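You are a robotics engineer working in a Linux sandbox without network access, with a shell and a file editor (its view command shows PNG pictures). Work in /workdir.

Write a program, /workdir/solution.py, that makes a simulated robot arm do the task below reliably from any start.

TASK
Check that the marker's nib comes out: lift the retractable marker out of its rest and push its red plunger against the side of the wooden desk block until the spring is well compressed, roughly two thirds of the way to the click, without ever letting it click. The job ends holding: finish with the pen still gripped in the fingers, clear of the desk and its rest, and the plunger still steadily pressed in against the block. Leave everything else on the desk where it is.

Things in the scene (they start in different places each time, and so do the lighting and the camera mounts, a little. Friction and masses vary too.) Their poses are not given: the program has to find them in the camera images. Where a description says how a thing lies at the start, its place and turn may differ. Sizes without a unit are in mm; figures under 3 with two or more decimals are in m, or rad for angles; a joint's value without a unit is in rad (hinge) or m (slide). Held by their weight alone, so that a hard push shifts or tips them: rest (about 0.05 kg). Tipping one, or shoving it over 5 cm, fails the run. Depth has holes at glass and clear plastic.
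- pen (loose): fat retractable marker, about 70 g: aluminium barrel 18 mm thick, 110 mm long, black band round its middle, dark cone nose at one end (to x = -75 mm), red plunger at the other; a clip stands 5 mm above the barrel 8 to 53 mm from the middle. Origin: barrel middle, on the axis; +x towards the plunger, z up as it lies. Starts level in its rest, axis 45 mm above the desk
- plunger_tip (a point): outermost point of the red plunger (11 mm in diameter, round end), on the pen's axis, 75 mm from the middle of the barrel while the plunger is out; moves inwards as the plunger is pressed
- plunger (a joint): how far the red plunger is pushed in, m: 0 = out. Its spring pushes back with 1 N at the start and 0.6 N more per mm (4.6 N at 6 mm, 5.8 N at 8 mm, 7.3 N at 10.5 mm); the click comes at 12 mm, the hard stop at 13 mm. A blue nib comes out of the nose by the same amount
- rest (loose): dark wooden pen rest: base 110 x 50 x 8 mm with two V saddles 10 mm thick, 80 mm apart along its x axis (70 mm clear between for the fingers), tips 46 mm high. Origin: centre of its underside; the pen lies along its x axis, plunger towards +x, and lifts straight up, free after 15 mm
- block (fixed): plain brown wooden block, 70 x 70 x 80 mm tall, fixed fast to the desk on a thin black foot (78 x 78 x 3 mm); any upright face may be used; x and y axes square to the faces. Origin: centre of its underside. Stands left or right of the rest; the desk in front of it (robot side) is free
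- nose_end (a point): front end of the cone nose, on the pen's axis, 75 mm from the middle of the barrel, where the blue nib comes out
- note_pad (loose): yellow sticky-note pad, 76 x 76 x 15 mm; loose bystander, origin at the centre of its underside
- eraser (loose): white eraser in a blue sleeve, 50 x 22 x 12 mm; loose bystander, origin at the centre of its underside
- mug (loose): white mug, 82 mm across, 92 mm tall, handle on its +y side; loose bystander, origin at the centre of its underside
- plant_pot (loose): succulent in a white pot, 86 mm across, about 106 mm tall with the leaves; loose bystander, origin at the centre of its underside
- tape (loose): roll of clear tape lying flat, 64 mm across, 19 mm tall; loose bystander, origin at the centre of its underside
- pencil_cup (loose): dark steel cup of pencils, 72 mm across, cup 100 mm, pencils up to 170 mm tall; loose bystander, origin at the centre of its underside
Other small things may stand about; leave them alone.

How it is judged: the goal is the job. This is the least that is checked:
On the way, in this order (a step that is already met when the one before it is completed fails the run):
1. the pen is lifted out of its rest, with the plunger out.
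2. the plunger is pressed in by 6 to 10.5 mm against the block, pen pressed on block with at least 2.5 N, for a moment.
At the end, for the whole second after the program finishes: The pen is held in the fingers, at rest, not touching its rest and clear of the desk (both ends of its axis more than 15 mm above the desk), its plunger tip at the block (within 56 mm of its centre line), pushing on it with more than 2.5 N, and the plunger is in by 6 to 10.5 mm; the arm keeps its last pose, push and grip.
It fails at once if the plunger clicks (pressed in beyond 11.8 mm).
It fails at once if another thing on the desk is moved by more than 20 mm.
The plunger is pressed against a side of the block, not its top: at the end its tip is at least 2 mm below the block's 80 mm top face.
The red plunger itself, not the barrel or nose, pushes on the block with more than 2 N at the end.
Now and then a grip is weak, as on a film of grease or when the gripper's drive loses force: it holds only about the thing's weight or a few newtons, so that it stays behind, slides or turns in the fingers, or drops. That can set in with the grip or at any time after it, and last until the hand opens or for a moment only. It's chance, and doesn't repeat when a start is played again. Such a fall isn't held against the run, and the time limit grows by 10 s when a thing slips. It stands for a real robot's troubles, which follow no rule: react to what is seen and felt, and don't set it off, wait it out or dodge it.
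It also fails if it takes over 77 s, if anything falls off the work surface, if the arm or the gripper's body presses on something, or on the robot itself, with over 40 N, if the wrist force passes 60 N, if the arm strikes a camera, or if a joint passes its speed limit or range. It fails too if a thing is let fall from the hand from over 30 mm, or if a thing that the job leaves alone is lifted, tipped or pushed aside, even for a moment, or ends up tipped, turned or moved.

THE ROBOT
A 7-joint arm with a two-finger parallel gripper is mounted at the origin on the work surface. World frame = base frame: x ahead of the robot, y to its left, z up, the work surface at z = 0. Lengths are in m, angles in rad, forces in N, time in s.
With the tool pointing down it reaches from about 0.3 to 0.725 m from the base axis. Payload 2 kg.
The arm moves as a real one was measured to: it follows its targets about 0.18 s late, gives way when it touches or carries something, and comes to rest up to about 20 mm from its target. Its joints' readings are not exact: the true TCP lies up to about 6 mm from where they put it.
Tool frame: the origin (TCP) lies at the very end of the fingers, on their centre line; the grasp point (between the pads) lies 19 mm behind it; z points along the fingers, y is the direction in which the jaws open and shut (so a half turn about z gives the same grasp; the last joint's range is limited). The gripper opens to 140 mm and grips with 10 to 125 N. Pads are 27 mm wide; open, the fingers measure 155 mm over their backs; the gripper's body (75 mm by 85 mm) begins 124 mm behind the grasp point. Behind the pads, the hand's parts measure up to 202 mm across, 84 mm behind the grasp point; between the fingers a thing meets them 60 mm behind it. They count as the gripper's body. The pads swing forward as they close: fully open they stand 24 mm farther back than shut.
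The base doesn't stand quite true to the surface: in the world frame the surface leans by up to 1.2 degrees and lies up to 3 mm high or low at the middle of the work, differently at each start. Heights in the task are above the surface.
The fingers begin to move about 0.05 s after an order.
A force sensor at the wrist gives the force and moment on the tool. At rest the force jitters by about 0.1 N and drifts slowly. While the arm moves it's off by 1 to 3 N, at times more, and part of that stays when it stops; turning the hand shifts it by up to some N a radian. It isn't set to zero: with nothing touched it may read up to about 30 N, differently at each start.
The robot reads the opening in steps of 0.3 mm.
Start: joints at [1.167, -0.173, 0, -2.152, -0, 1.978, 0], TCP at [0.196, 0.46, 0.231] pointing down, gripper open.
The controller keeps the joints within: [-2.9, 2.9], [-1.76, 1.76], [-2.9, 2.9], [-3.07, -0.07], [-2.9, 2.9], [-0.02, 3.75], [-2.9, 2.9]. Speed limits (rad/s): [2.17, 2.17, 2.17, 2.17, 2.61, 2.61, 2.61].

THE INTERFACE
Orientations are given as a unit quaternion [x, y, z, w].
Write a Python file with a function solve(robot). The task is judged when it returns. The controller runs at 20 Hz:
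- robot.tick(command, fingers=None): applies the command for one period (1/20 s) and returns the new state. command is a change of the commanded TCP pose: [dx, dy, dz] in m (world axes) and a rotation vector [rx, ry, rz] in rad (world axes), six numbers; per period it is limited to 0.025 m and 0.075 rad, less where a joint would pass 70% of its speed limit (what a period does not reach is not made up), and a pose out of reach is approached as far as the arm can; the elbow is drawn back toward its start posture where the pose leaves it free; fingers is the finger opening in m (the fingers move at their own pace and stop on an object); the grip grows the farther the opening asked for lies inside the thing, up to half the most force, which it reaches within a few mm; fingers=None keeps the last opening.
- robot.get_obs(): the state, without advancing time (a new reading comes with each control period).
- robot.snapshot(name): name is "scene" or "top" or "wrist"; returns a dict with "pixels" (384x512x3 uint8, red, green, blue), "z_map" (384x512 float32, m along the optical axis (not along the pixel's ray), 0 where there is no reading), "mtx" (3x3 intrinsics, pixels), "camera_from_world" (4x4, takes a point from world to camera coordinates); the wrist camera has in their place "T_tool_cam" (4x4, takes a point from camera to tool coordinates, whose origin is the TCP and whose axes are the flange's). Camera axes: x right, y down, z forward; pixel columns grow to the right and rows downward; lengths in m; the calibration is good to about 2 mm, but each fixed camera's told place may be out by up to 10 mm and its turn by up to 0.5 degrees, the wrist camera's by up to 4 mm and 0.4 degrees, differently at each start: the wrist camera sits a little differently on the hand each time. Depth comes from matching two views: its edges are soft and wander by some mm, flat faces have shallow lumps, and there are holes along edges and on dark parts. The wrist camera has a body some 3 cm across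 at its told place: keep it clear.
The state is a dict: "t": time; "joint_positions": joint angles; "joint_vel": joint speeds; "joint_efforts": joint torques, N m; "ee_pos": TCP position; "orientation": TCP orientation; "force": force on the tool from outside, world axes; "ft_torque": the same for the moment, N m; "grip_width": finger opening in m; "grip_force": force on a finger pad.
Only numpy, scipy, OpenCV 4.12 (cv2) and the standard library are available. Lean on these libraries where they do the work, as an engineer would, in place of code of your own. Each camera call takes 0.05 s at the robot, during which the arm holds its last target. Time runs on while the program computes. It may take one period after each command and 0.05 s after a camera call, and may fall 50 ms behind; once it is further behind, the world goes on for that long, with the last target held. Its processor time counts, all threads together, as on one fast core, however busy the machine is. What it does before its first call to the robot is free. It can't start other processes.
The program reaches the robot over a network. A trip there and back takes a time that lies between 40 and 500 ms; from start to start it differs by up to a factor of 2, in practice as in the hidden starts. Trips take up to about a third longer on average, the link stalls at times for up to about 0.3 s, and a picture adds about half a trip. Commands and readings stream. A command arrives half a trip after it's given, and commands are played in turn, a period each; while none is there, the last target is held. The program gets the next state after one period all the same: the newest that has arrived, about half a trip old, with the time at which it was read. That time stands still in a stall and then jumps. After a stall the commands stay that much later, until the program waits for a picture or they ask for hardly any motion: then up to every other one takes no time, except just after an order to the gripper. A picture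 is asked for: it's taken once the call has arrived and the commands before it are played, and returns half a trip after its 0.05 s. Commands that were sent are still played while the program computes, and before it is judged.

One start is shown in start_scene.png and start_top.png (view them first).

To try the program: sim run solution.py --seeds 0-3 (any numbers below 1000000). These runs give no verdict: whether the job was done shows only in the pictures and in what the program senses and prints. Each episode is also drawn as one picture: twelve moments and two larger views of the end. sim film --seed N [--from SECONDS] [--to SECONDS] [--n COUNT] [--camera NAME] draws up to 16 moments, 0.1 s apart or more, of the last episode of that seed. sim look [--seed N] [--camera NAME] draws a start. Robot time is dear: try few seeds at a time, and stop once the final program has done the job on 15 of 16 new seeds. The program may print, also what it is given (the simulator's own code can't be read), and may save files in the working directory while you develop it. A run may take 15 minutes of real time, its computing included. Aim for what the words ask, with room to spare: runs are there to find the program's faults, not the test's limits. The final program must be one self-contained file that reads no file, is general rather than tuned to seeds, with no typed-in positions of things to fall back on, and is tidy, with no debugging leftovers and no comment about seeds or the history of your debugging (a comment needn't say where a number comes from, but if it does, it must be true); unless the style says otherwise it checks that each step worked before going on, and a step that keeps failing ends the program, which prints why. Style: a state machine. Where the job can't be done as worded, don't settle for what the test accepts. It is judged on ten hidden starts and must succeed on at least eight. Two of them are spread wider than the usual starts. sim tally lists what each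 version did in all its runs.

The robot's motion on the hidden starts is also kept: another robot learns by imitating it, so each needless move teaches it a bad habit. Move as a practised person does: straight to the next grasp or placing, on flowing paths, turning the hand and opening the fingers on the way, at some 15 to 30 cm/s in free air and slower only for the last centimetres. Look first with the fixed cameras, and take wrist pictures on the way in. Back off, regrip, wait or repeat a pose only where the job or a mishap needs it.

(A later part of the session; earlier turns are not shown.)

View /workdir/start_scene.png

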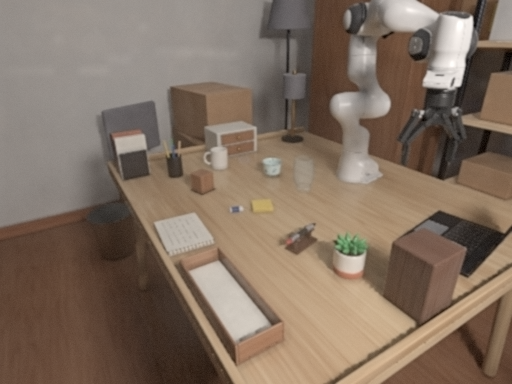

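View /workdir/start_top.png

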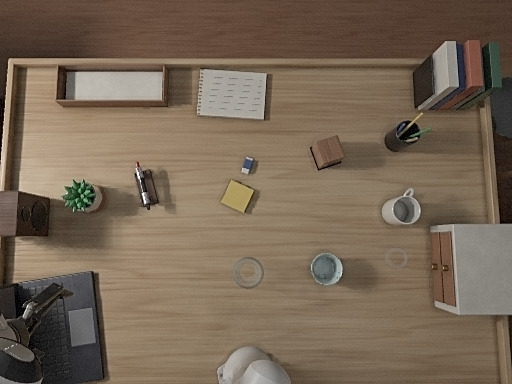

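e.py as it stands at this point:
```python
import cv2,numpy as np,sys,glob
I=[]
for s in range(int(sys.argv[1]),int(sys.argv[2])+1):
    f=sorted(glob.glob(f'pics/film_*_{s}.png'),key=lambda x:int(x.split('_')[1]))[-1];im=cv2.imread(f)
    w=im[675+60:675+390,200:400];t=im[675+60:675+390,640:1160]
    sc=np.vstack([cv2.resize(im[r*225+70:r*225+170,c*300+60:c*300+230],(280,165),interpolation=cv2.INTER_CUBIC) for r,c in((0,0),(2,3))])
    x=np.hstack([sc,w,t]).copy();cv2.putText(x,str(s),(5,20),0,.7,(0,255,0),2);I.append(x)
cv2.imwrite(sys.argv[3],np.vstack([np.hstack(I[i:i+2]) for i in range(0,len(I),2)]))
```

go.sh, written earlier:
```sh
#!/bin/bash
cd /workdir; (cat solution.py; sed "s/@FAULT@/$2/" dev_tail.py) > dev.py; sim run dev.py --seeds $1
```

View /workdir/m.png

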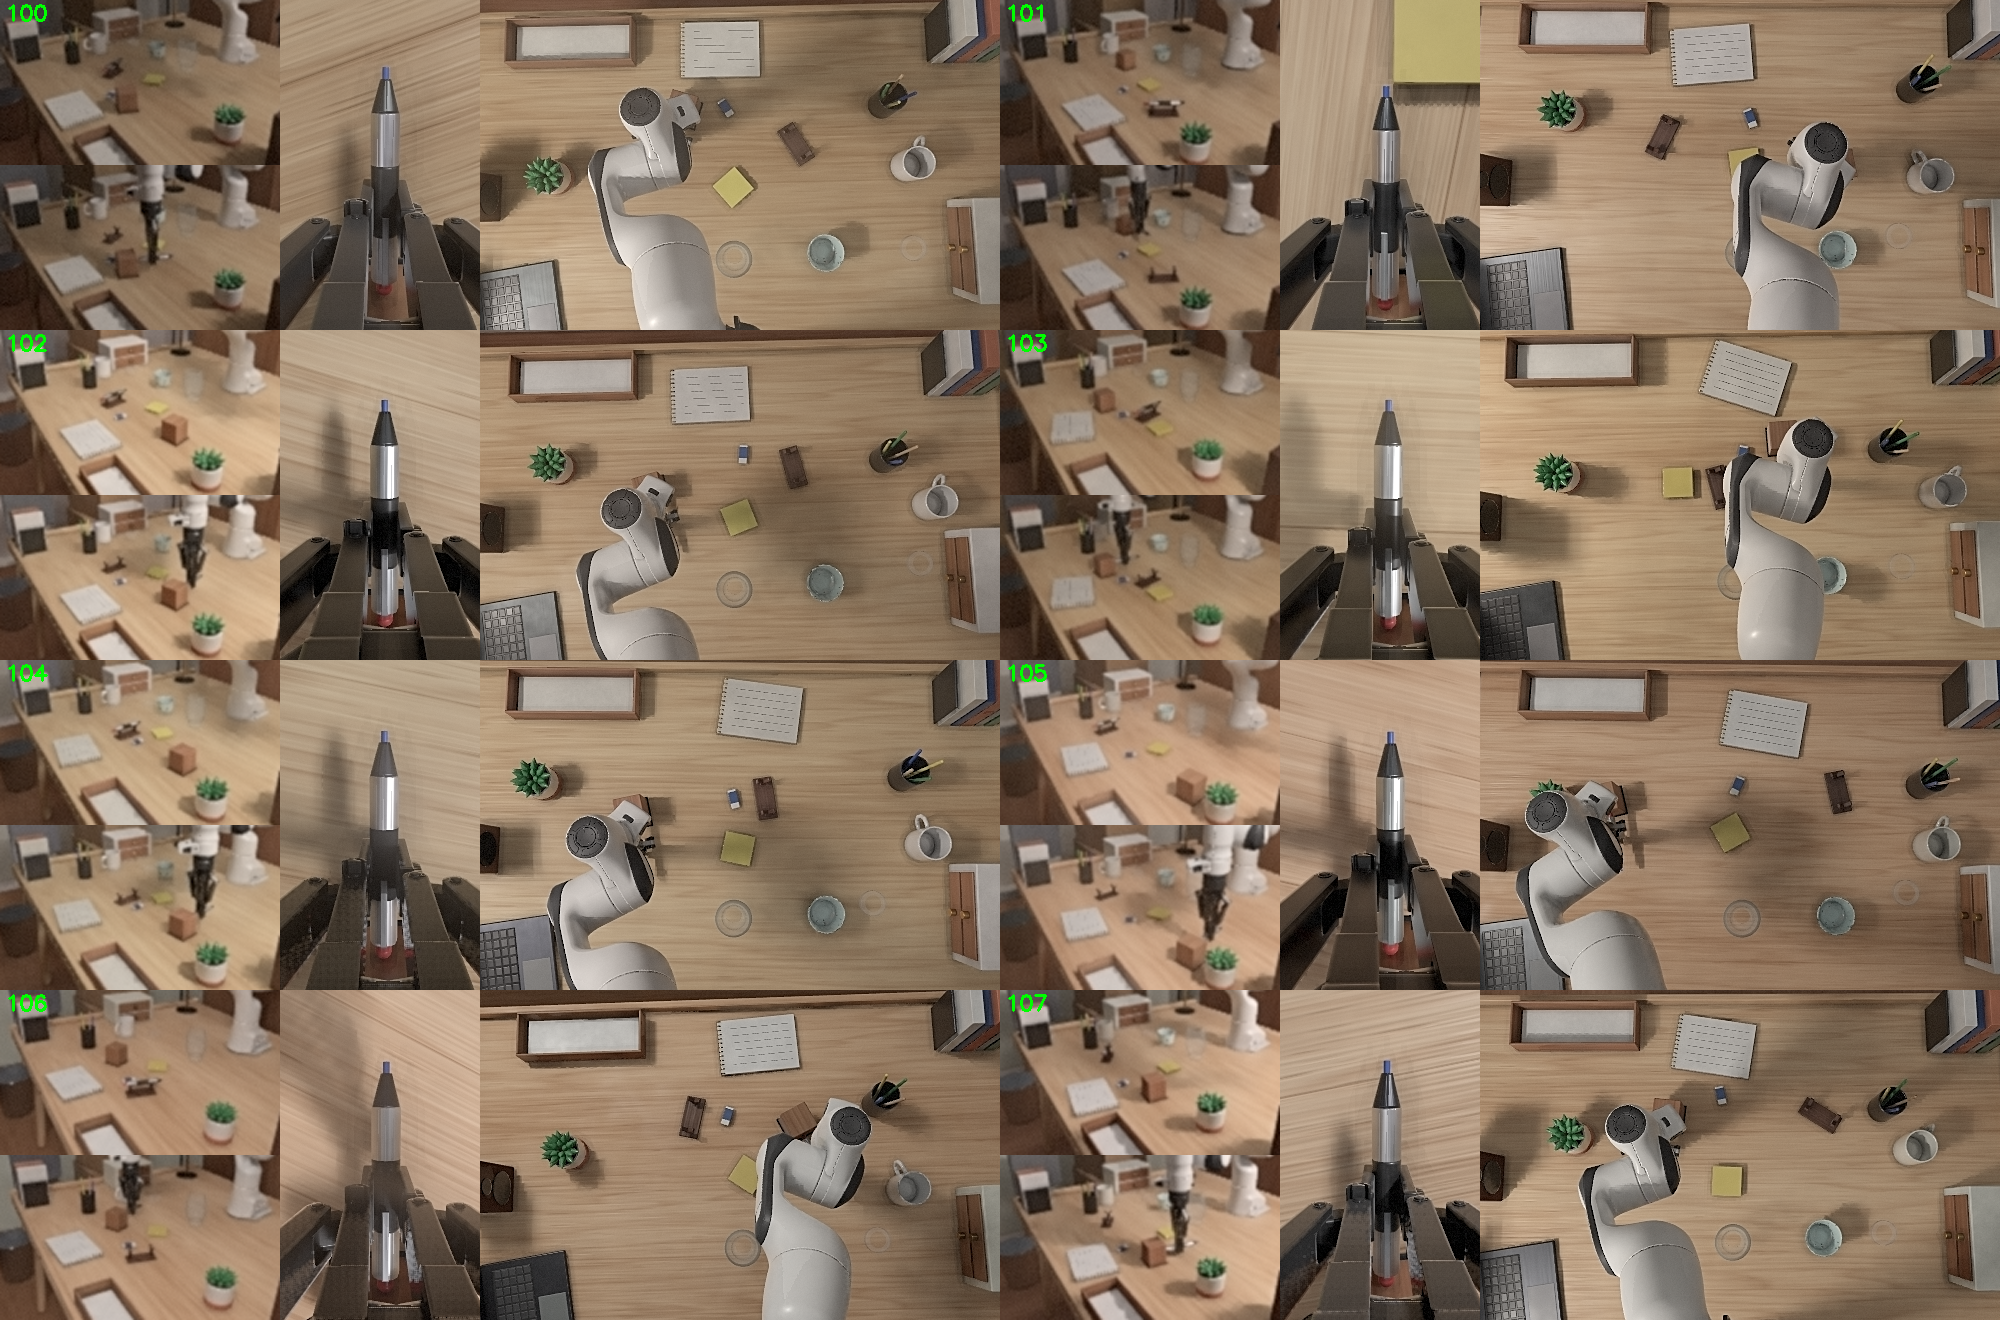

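```bash
cd /workdir; . f.sh; sim run solution.py --seeds 200-207 | tee r2.txt | grep -v drawn | f; python3 e.py 200 207 m.png
```

View /workdir/m.png

```text
seed 200: ran (12.38 s, 0.05 s of it while the program computed)| : {'wrist_N': 5.56, 'joint_speed': 0.29}| 0.0 s survey| 0.4 s reach| 3.6 s sight| 4.0 s descend| 5.2 s grip| 5.8 s carry| 8.6 s inspect| 8.8 s touch| 9.9 s press| 10.8 s gauge| 11.0 s nib out 6.0 mm, plunger in 7.6 mm, push 5.7 N| Done: the pen is held with its plunger pressed in against the block.

seed 201: ran (12.62 s, 0.05 s of it while the program computed)| : {'wrist_N': 5.68, 'joint_speed': 0.29}| 0.0 s survey| 0.4 s reach| 3.7 s sight| 4.0 s descend| 5.2 s grip| 5.9 s carry| 7.9 s inspect| 8.4 s touch| 9.9 s press| 11.0 s gauge| 11.3 s nib out 6.5 mm, plunger in 8.1 mm, push 5.5 N| Done: the pen is held with its plunger pressed in against the block.

seed 202: ran (12.9 s, 0.05 s of it while the program computed)| : {'wrist_N': 5.47, 'joint_speed': 0.41}| 0.0 s survey| 0.4 s reach| 3.9 s sight| 4.1 s descend| 5.4 s grip| 6.0 s carry| 8.5 s inspect| 8.7 s touch| 10.1 s press| 11.3 s gauge| 11.6 s nib out 6.0 mm, plunger in 7.6 mm, push 5.7 N| Done: the pen is held with its plunger pressed in against the block.

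seed 203: ran (11.94 s)| : {'wrist_N': 5.66, 'joint_speed': 0.3}| 0.0 s survey| 0.3 s reach| 3.3 s sight| 3.5 s descend| 4.8 s grip| 5.5 s carry| 8.2 s inspect| 8.4 s touch| 9.6 s press| 10.3 s gauge| 10.6 s nib out 6.2 mm, plunger in 7.9 mm, push 5.5 N| Done: the pen is held with its plunger pressed in against the block.

seed 204: ran (14.45 s)| : {'wrist_N': 5.64, 'joint_speed': 0.33}| 0.0 s survey| 0.4 s reach| 4.1 s sight| 4.5 s descend| 5.8 s grip| 6.3 s carry| 9.9 s inspect| 10.2 s touch| 11.8 s press| 12.7 s gauge| 13.1 s nib out 6.5 mm, plunger in 8.1 mm, push 5.7 N| Done: the pen is held with its plunger pressed in against the block.

seed 205: ran (12.47 s)| : {'wrist_N': 5.72, 'joint_speed': 0.29}| 0.0 s survey| 0.4 s reach| 3.6 s sight| 4.0 s descend| 5.3 s grip| 6.2 s carry| 8.8 s inspect| 9.0 s touch| 10.2 s press| 10.9 s gauge| 11.1 s nib out 5.8 mm, plunger in 7.3 mm, push 5.7 N| Done: the pen is held with its plunger pressed in against the block.

seed 206: ran (12.56 s)| : {'wrist_N': 5.49, 'joint_speed': 0.39}| 0.0 s survey| 0.3 s reach| 3.8 s sight| 4.0 s descend| 5.2 s grip| 5.9 s carry| 8.8 s inspect| 9.0 s touch| 10.2 s press| 10.9 s gauge| 11.2 s nib out 6.0 mm, plunger in 7.6 mm, push 5.6 N| Done: the pen is held with its plunger pressed in against the block.

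seed 207: ran (12.97 s, 0.05 s of it while the program computed)| : {'wrist_N': 6.0, 'joint_speed': 0.3}| 0.0 s survey| 0.3 s reach| 3.8 s sight| 4.1 s descend| 5.4 s grip| 6.0 s carry| 8.5 s inspect| 8.8 s touch| 10.2 s press| 11.4 s gauge| 11.6 s nib out 6.5 mm, plunger in 8.1 mm, push 5.7 N| Done: the pen is held with its plunger pressed in against the block.|
```

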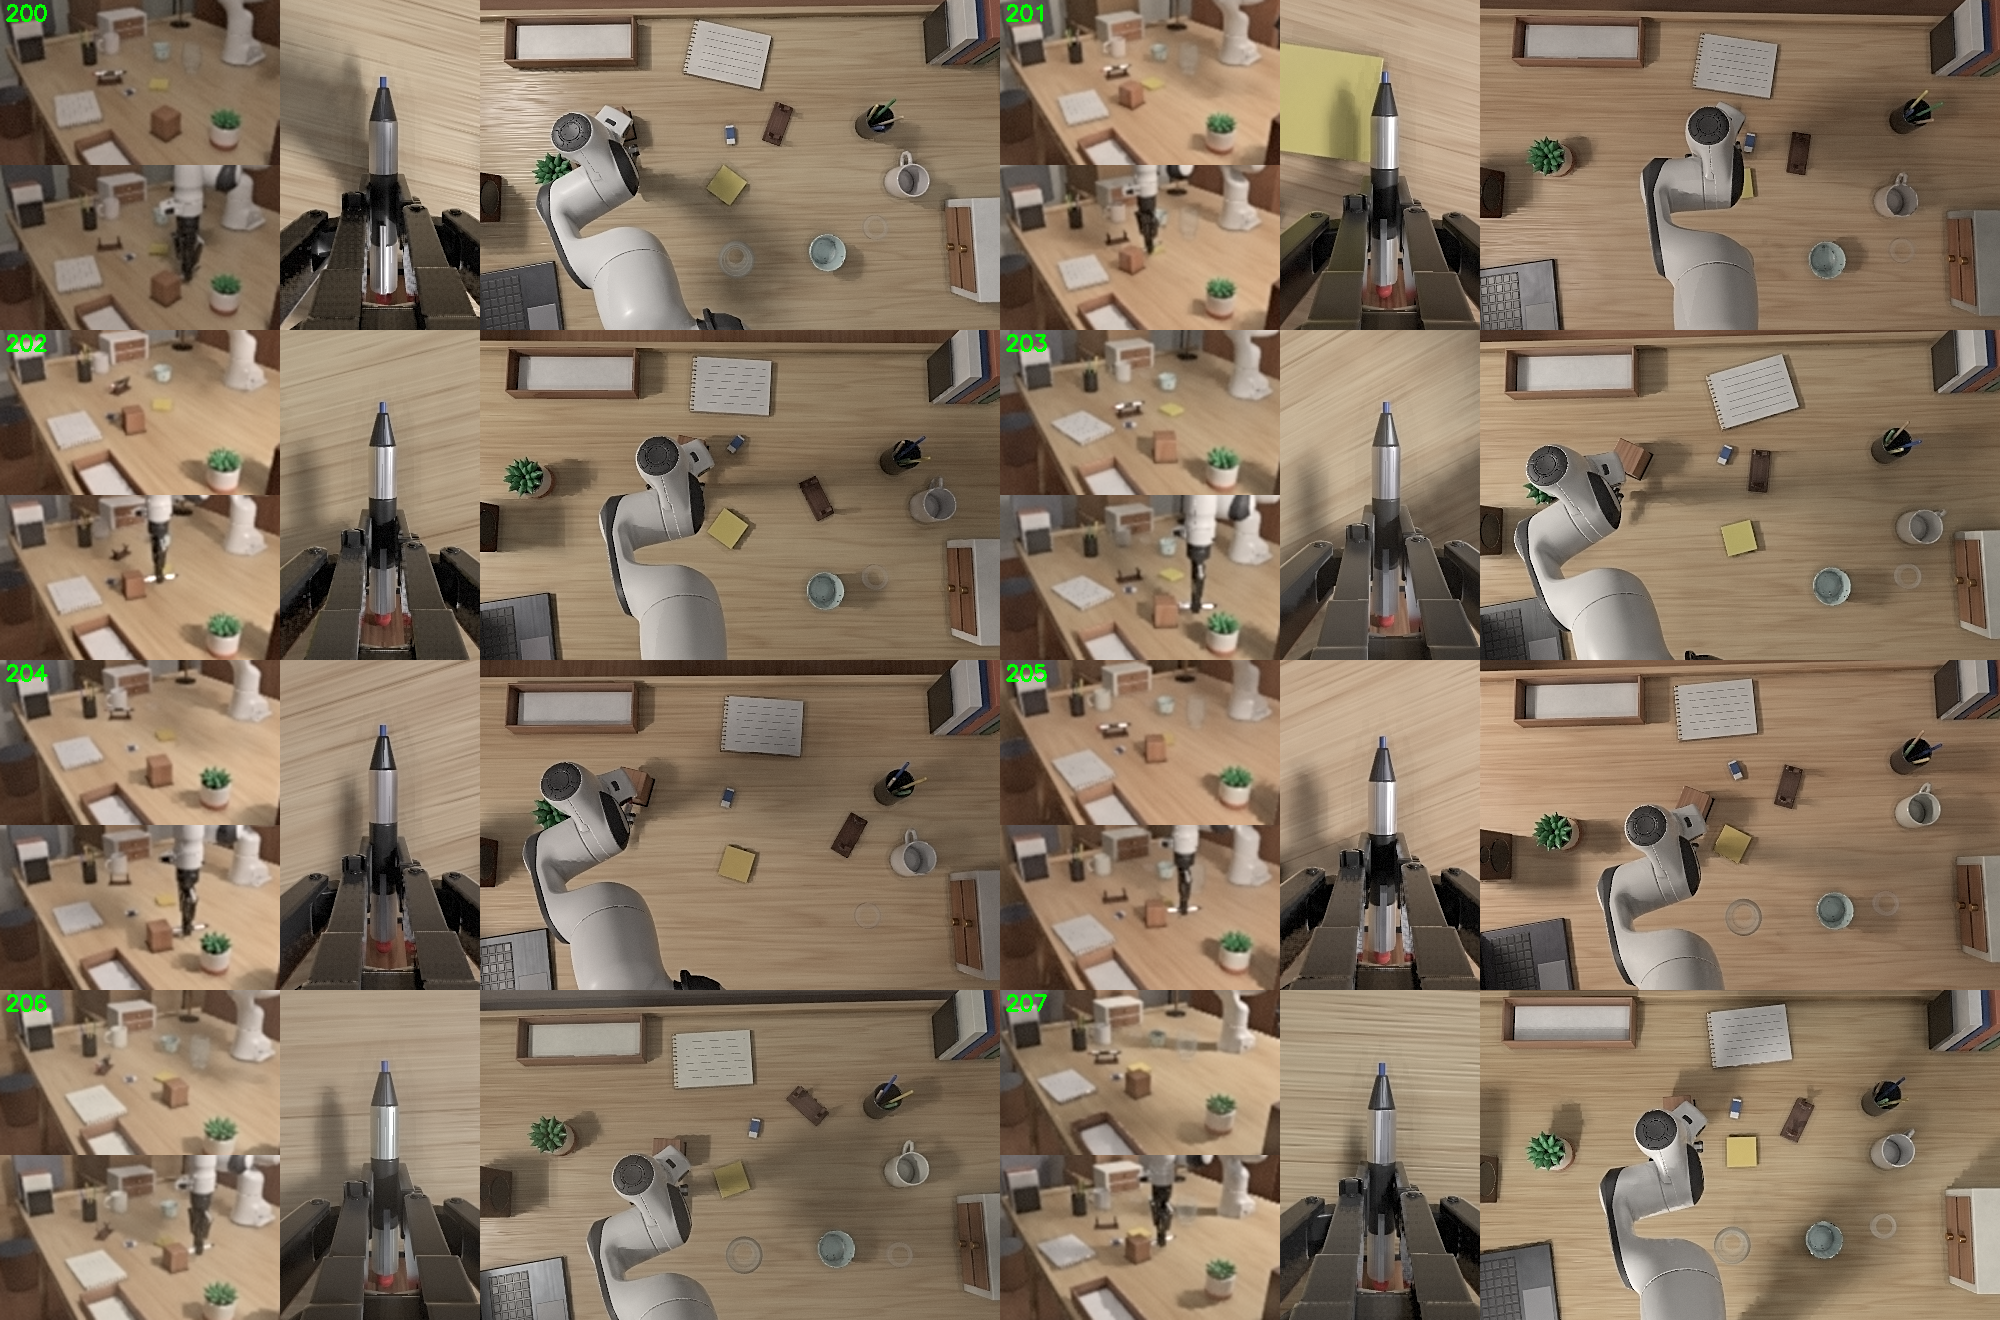

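```bash
cd /workdir; . f.sh; sim run solution.py --seeds 208-215 | tee r3.txt | grep -v drawn | f; python3 e.py 208 215 m.png
```

View /workdir/m.png

```text
seed 208: ran (11.59 s)| : {'wrist_N': 5.7, 'joint_speed': 0.37}| 0.0 s survey| 0.3 s reach| 3.5 s sight| 3.7 s descend| 4.9 s grip| 5.3 s carry| 7.7 s inspect| 7.9 s touch| 9.1 s press| 10.1 s gauge| 10.3 s nib out 6.0 mm, plunger in 7.6 mm, push 5.5 N| Done: the pen is held with its plunger pressed in against the block.

seed 209: ran (13.52 s)| : {'wrist_N': 5.71, 'joint_speed': 0.32}| 0.0 s survey| 0.3 s reach| 2.9 s sight| 3.2 s descend| 4.4 s grip| 5.0 s carry| 5.2 s the grip went weak in the lift| 5.2 s set_down| 5.7 s release| 6.1 s sight| 6.5 s descend| 6.8 s grip| 7.4 s carry| 9.3 s inspect| 9.5 s touch| 10.8 s press| 12.0 s gauge| 12.2 s nib out 6.2 mm, plunger in 7.9 mm, push 5.3 N| Done: the pen is held with its plunger pressed in against the block.

seed 210: ran (11.27 s)| : {'wrist_N': 5.44, 'joint_speed': 0.4}| 0.0 s survey| 0.3 s reach| 3.0 s sight| 3.4 s descend| 4.7 s grip| 5.2 s carry| 7.8 s inspect| 8.1 s touch| 9.0 s press| 9.8 s gauge| 9.9 s nib out 6.0 mm, plunger in 7.6 mm, push 5.7 N| Done: the pen is held with its plunger pressed in against the block.

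seed 211: ran (11.78 s)| : {'wrist_N': 6.14, 'joint_speed': 0.26}| 0.0 s survey| 0.3 s reach| 3.3 s sight| 3.6 s descend| 4.9 s grip| 5.3 s carry| 7.7 s inspect| 8.2 s touch| 9.5 s press| 10.2 s gauge| 10.4 s nib out 6.8 mm, plunger in 8.3 mm, push 6.2 N| Done: the pen is held with its plunger pressed in against the block.

seed 212: ran (13.09 s)| : {'wrist_N': 5.87, 'joint_speed': 0.25}| 0.0 s survey| 0.4 s reach| 2.6 s sight| 2.8 s descend| 4.0 s grip| 4.6 s carry| 8.2 s inspect| 8.5 s touch| 10.1 s press| 11.5 s gauge| 11.7 s nib out 6.0 mm, plunger in 7.6 mm, push 5.5 N| Done: the pen is held with its plunger pressed in against the block.

seed 213: ran (11.71 s)| : {'wrist_N': 6.18, 'joint_speed': 0.35}| 0.0 s survey| 0.5 s reach| 3.0 s sight| 3.2 s descend| 4.5 s grip| 5.2 s carry| 8.1 s inspect| 8.3 s touch| 9.1 s press| 10.2 s gauge| 10.4 s nib out 7.2 mm, plunger in 8.8 mm, push 6.1 N| Done: the pen is held with its plunger pressed in against the block.

seed 214: ran (14.58 s)| : {'wrist_N': 6.35, 'joint_speed': 0.29}| 0.0 s survey| 0.3 s reach| 3.6 s sight| 3.8 s descend| 5.0 s grip| 5.6 s carry| 8.5 s inspect| 8.8 s touch| 10.1 s press| 10.8 s gauge| 11.0 s nib out 7.8 mm, plunger in 9.4 mm, push 5.9 N| 11.0 s press| 13.0 s gauge| 13.2 s nib out 6.8 mm, plunger in 8.3 mm, push 5.2 N| Done: the pen is held with its plunger pressed in against the block.

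seed 215: ran (12.32 s)| : {'wrist_N': 5.73, 'joint_speed': 0.33}| 0.0 s survey| 0.3 s reach| 3.8 s sight| 4.0 s descend| 5.2 s grip| 5.8 s carry| 8.4 s inspect| 8.7 s touch| 9.8 s press| 10.8 s gauge| 11.0 s nib out 6.8 mm, plunger in 8.3 mm, push 5.8 N| Done: the pen is held with its plunger pressed in against the block.|
```

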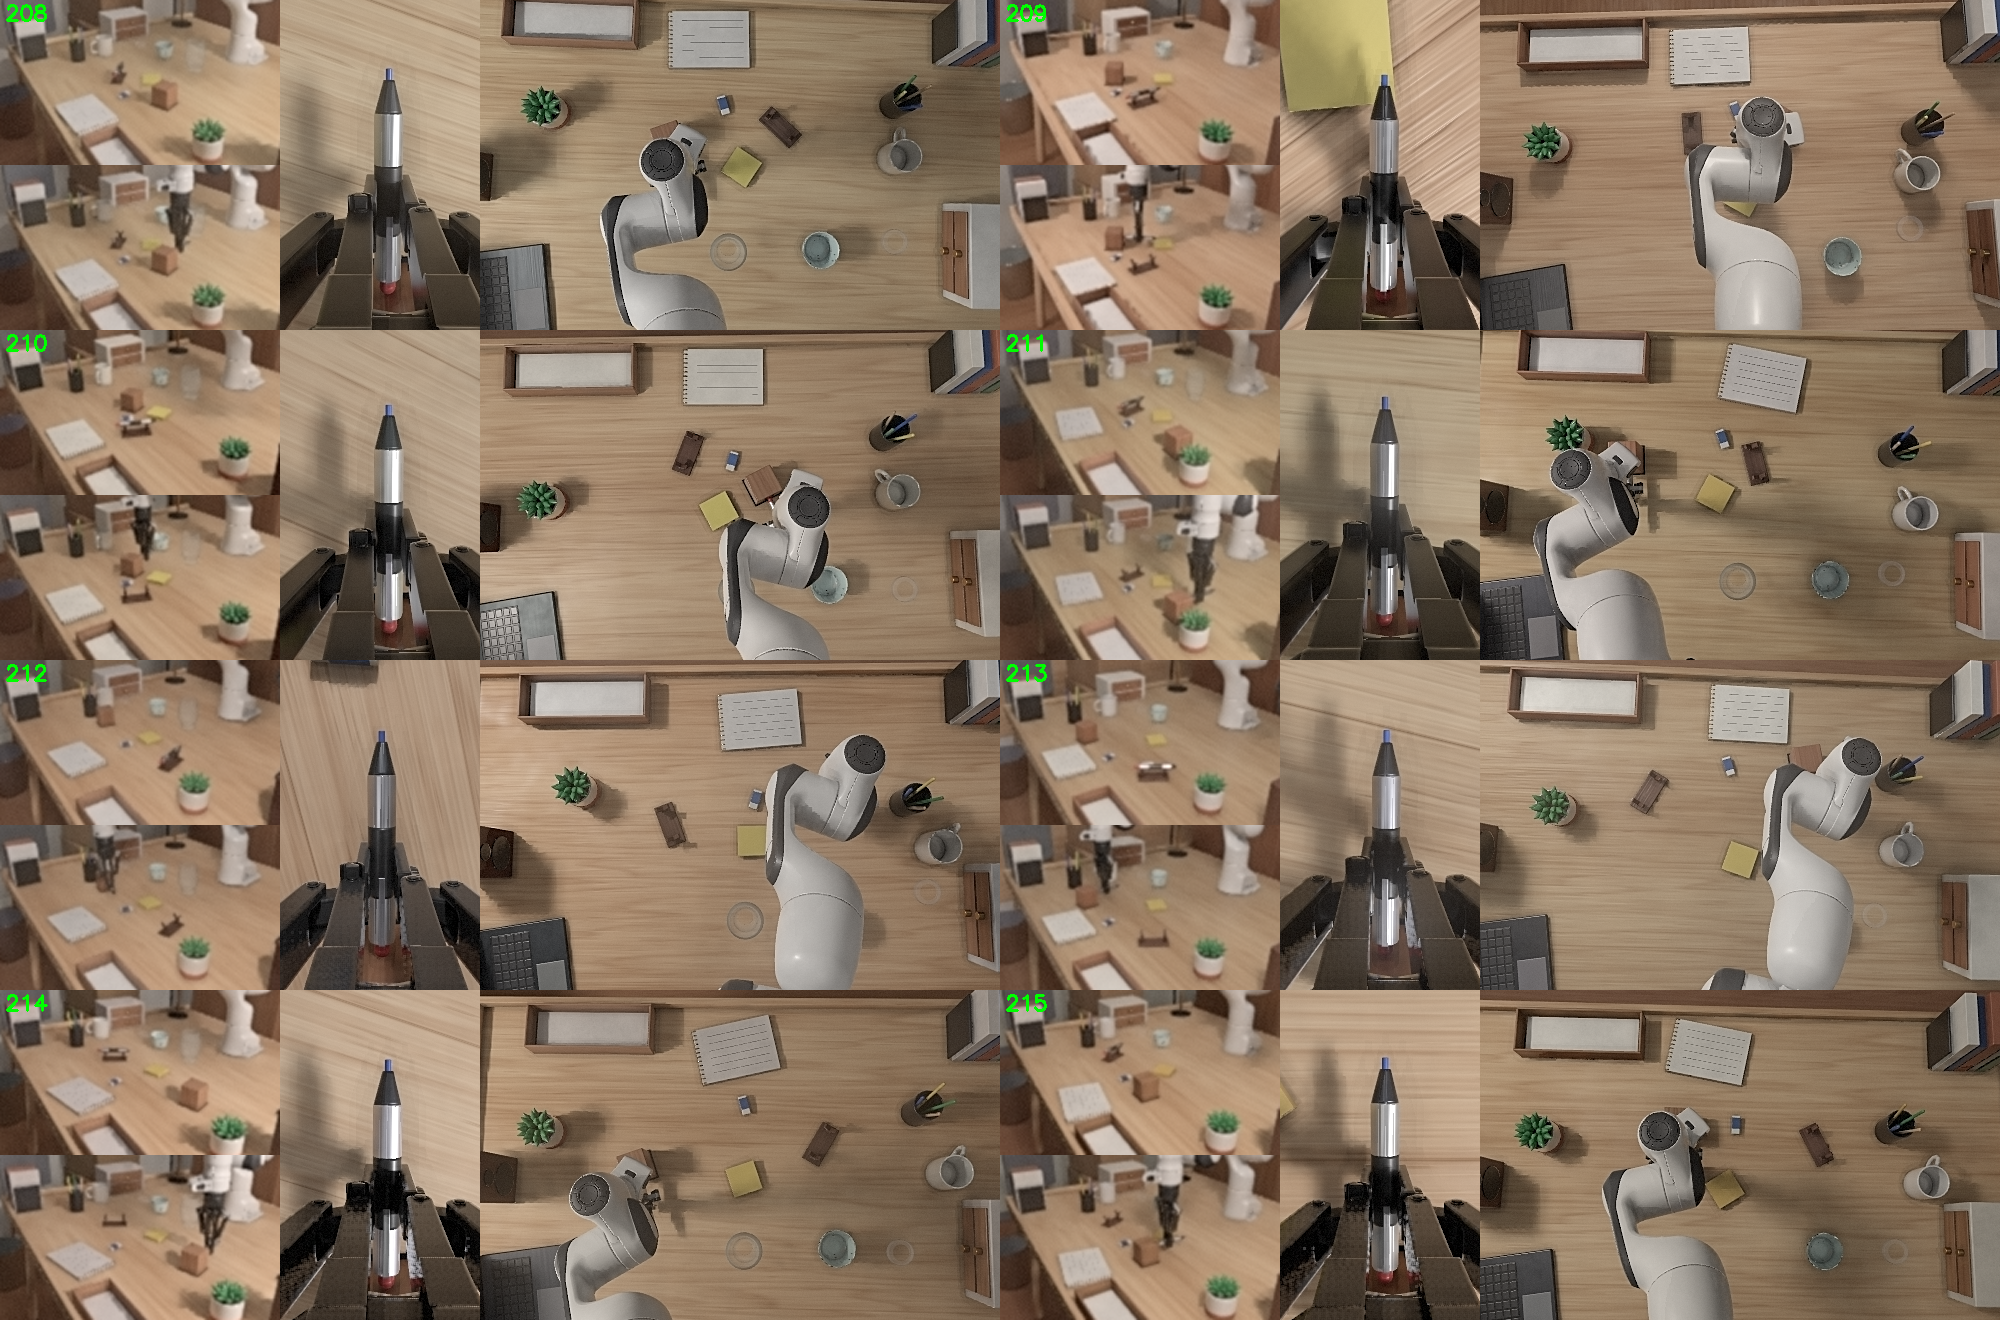

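```bash
cd /workdir; sim tally | tail -30; mkdir -p dev && mv a.py b.py c.py cap.py dev.py dev_tail.py e.py f.sh go.sh l.py m.png m2.png p0.py pv.py r?.txt sdbg.py t?.py v.py d dev/; rm -rf __pycache__; ls; grep -niE "seed|debug|open\(|pickle" solution.py; sed -n 1,68p solution.py
```

```text
versions 1-8: 31 runs
version 9, dev.py: 1 runs, on seeds 13; peak wrist force 6 N, highest fall 0 mm, largest shift of a thing to be left alone 0 mm
version 10, dev.py: 1 runs, on seeds 11; peak wrist force 6 N, highest fall 60 mm, largest shift of a thing to be left alone 0 mm
version 11, dev.py: 2 runs, on seeds 14-15; peak wrist force 31 N, highest fall 50 mm, largest shift of a thing to be left alone 2 mm
version 12, dev.py: 1 runs, on seeds 16; peak wrist force 8 N, highest fall 43 mm, largest shift of a thing to be left alone 1 mm
version 13, dev.py: 1 runs, on seeds 13; peak wrist force 6 N, highest fall 19 mm, largest shift of a thing to be left alone 0 mm
version 14, dev.py: 1 runs, on seeds 14; peak wrist force 6 N, highest fall 61 mm, largest shift of a thing to be left alone 0 mm
version 15, dev.py: 1 runs, on seeds 17; peak wrist force 6 N, highest fall 70 mm, largest shift of a thing to be left alone 0 mm
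version 16, dev.py: 1 runs, on seeds 18; peak wrist force 8 N, highest fall 0 mm, largest shift of a thing to be left alone 1 mm
version 17, dev.py: 1 runs, on seeds 19; peak wrist force 5 N, highest fall 0 mm, largest shift of a thing to be left alone 0 mm
version 18, dev.py: 1 runs, on seeds 19; peak wrist force 5 N, highest fall 0 mm, largest shift of a thing to be left alone 0 mm
version 19, solution.py: 8 runs, on seeds 100-107; peak wrist force 7 N, highest fall 0 mm, largest shift of a thing to be left alone 2 mm
version 20, solution.py as it stands: 16 runs, on seeds 200-215; peak wrist force 6 N, highest fall 0 mm, largest shift of a thing to be left alone 2 mm
dev
pics
solution.py
start_scene.png
start_top.png
"""Lift the marker out of its rest and hold its plunger pressed against the block.

The fixed cameras find the pen, the block and everything that must be avoided.
The wrist camera centres the grasp and then gauges the press: the blue nib comes
out right under it as the plunger goes in.

    survey -> reach -> sight -> descend -> grip -> carry -> inspect
           -> touch -> press <-> gauge -> done

A weak or shifted grip leads to set_down, a lost pen to search; both rejoin at
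the grasp.  A hand pose is an array (x, y, z, yaw, pitch): the tool points down
and its x axis, along which the pen is held plunger first, has that yaw and pitch.
"""
from collections import Counter, deque
from dataclasses import dataclass

import cv2
import numpy as np
from scipy.optimize import least_squares
from scipy.spatial.transform import Rotation

cv2.setNumThreads(1)

DT = 0.05
TIME_LIMIT = 75.0
UP = np.array([0.0, 0.0, 1.0])

PEN_RADIUS = 0.009
PEN_HALF = 0.075            # middle of the barrel to either end
PLUNGER_AT = 0.067          # middle of the barrel to the middle of the red that shows
PLUNGER_AREA = 1.5e-4       # of the red part seen from the side
SPRING_PRELOAD = 1.0
SPRING_RATE = 600.0
NIB_RECESS = 0.0016         # plunger travel before the nib shows beyond the nose
REST_HEIGHT = 0.045         # the pen's axis above the desk while it lies in the rest
BLOCK_SIDE = 0.070
BLOCK_HEIGHT = 0.080
TALLEST = 0.205             # what is seen above this height is the arm itself

GRASP_DEPTH = 0.019         # TCP to the grasp point
OPENING = 0.050
FIRM_GRIP = 35.0            # pad force below which a grip counts as weak
EMPTY_WIDTH = 0.008
WIDEST_GRIP = 0.027         # barrel and clip together, with some to spare
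REACH = (0.25, 0.77)        # distances from the base at which a lost pen is sought
WRIST_TURN = 2.8            # usable half range of the last joint

FAST, MEDIUM, SLOW, CREEP = 0.27, 0.15, 0.08, 0.045
TURN_RATE = 0.9
SETTLING = 0.17             # time constant with which the arm closes in on a held target
HOVER = 0.075               # TCP above the pen's axis for the first wrist picture
PRESS_HEIGHT = 0.050        # plunger tip above the desk
STANDOFF = 0.020            # plunger tip to the face at the end of the carry
PRESS_GOAL = 0.0081         # plunger travel: two thirds of the way to the click
PRESS_TOLERANCE = 0.0009
PRESS_YIELD = 0.40          # plunger travel per commanded travel: the arm gives way
MAX_PUSH = 7.5              # wrist force at which a press is never advanced
BUMP = 20.0                 # wrist force that stops a move through free air
TOUCH = 6.0                 # wrist force that ends a descent


class Failure(Exception):
    """The job cannot go on; the message says why."""


# ------------------------------------------------------------------ geometry

def wrap(angle):
```

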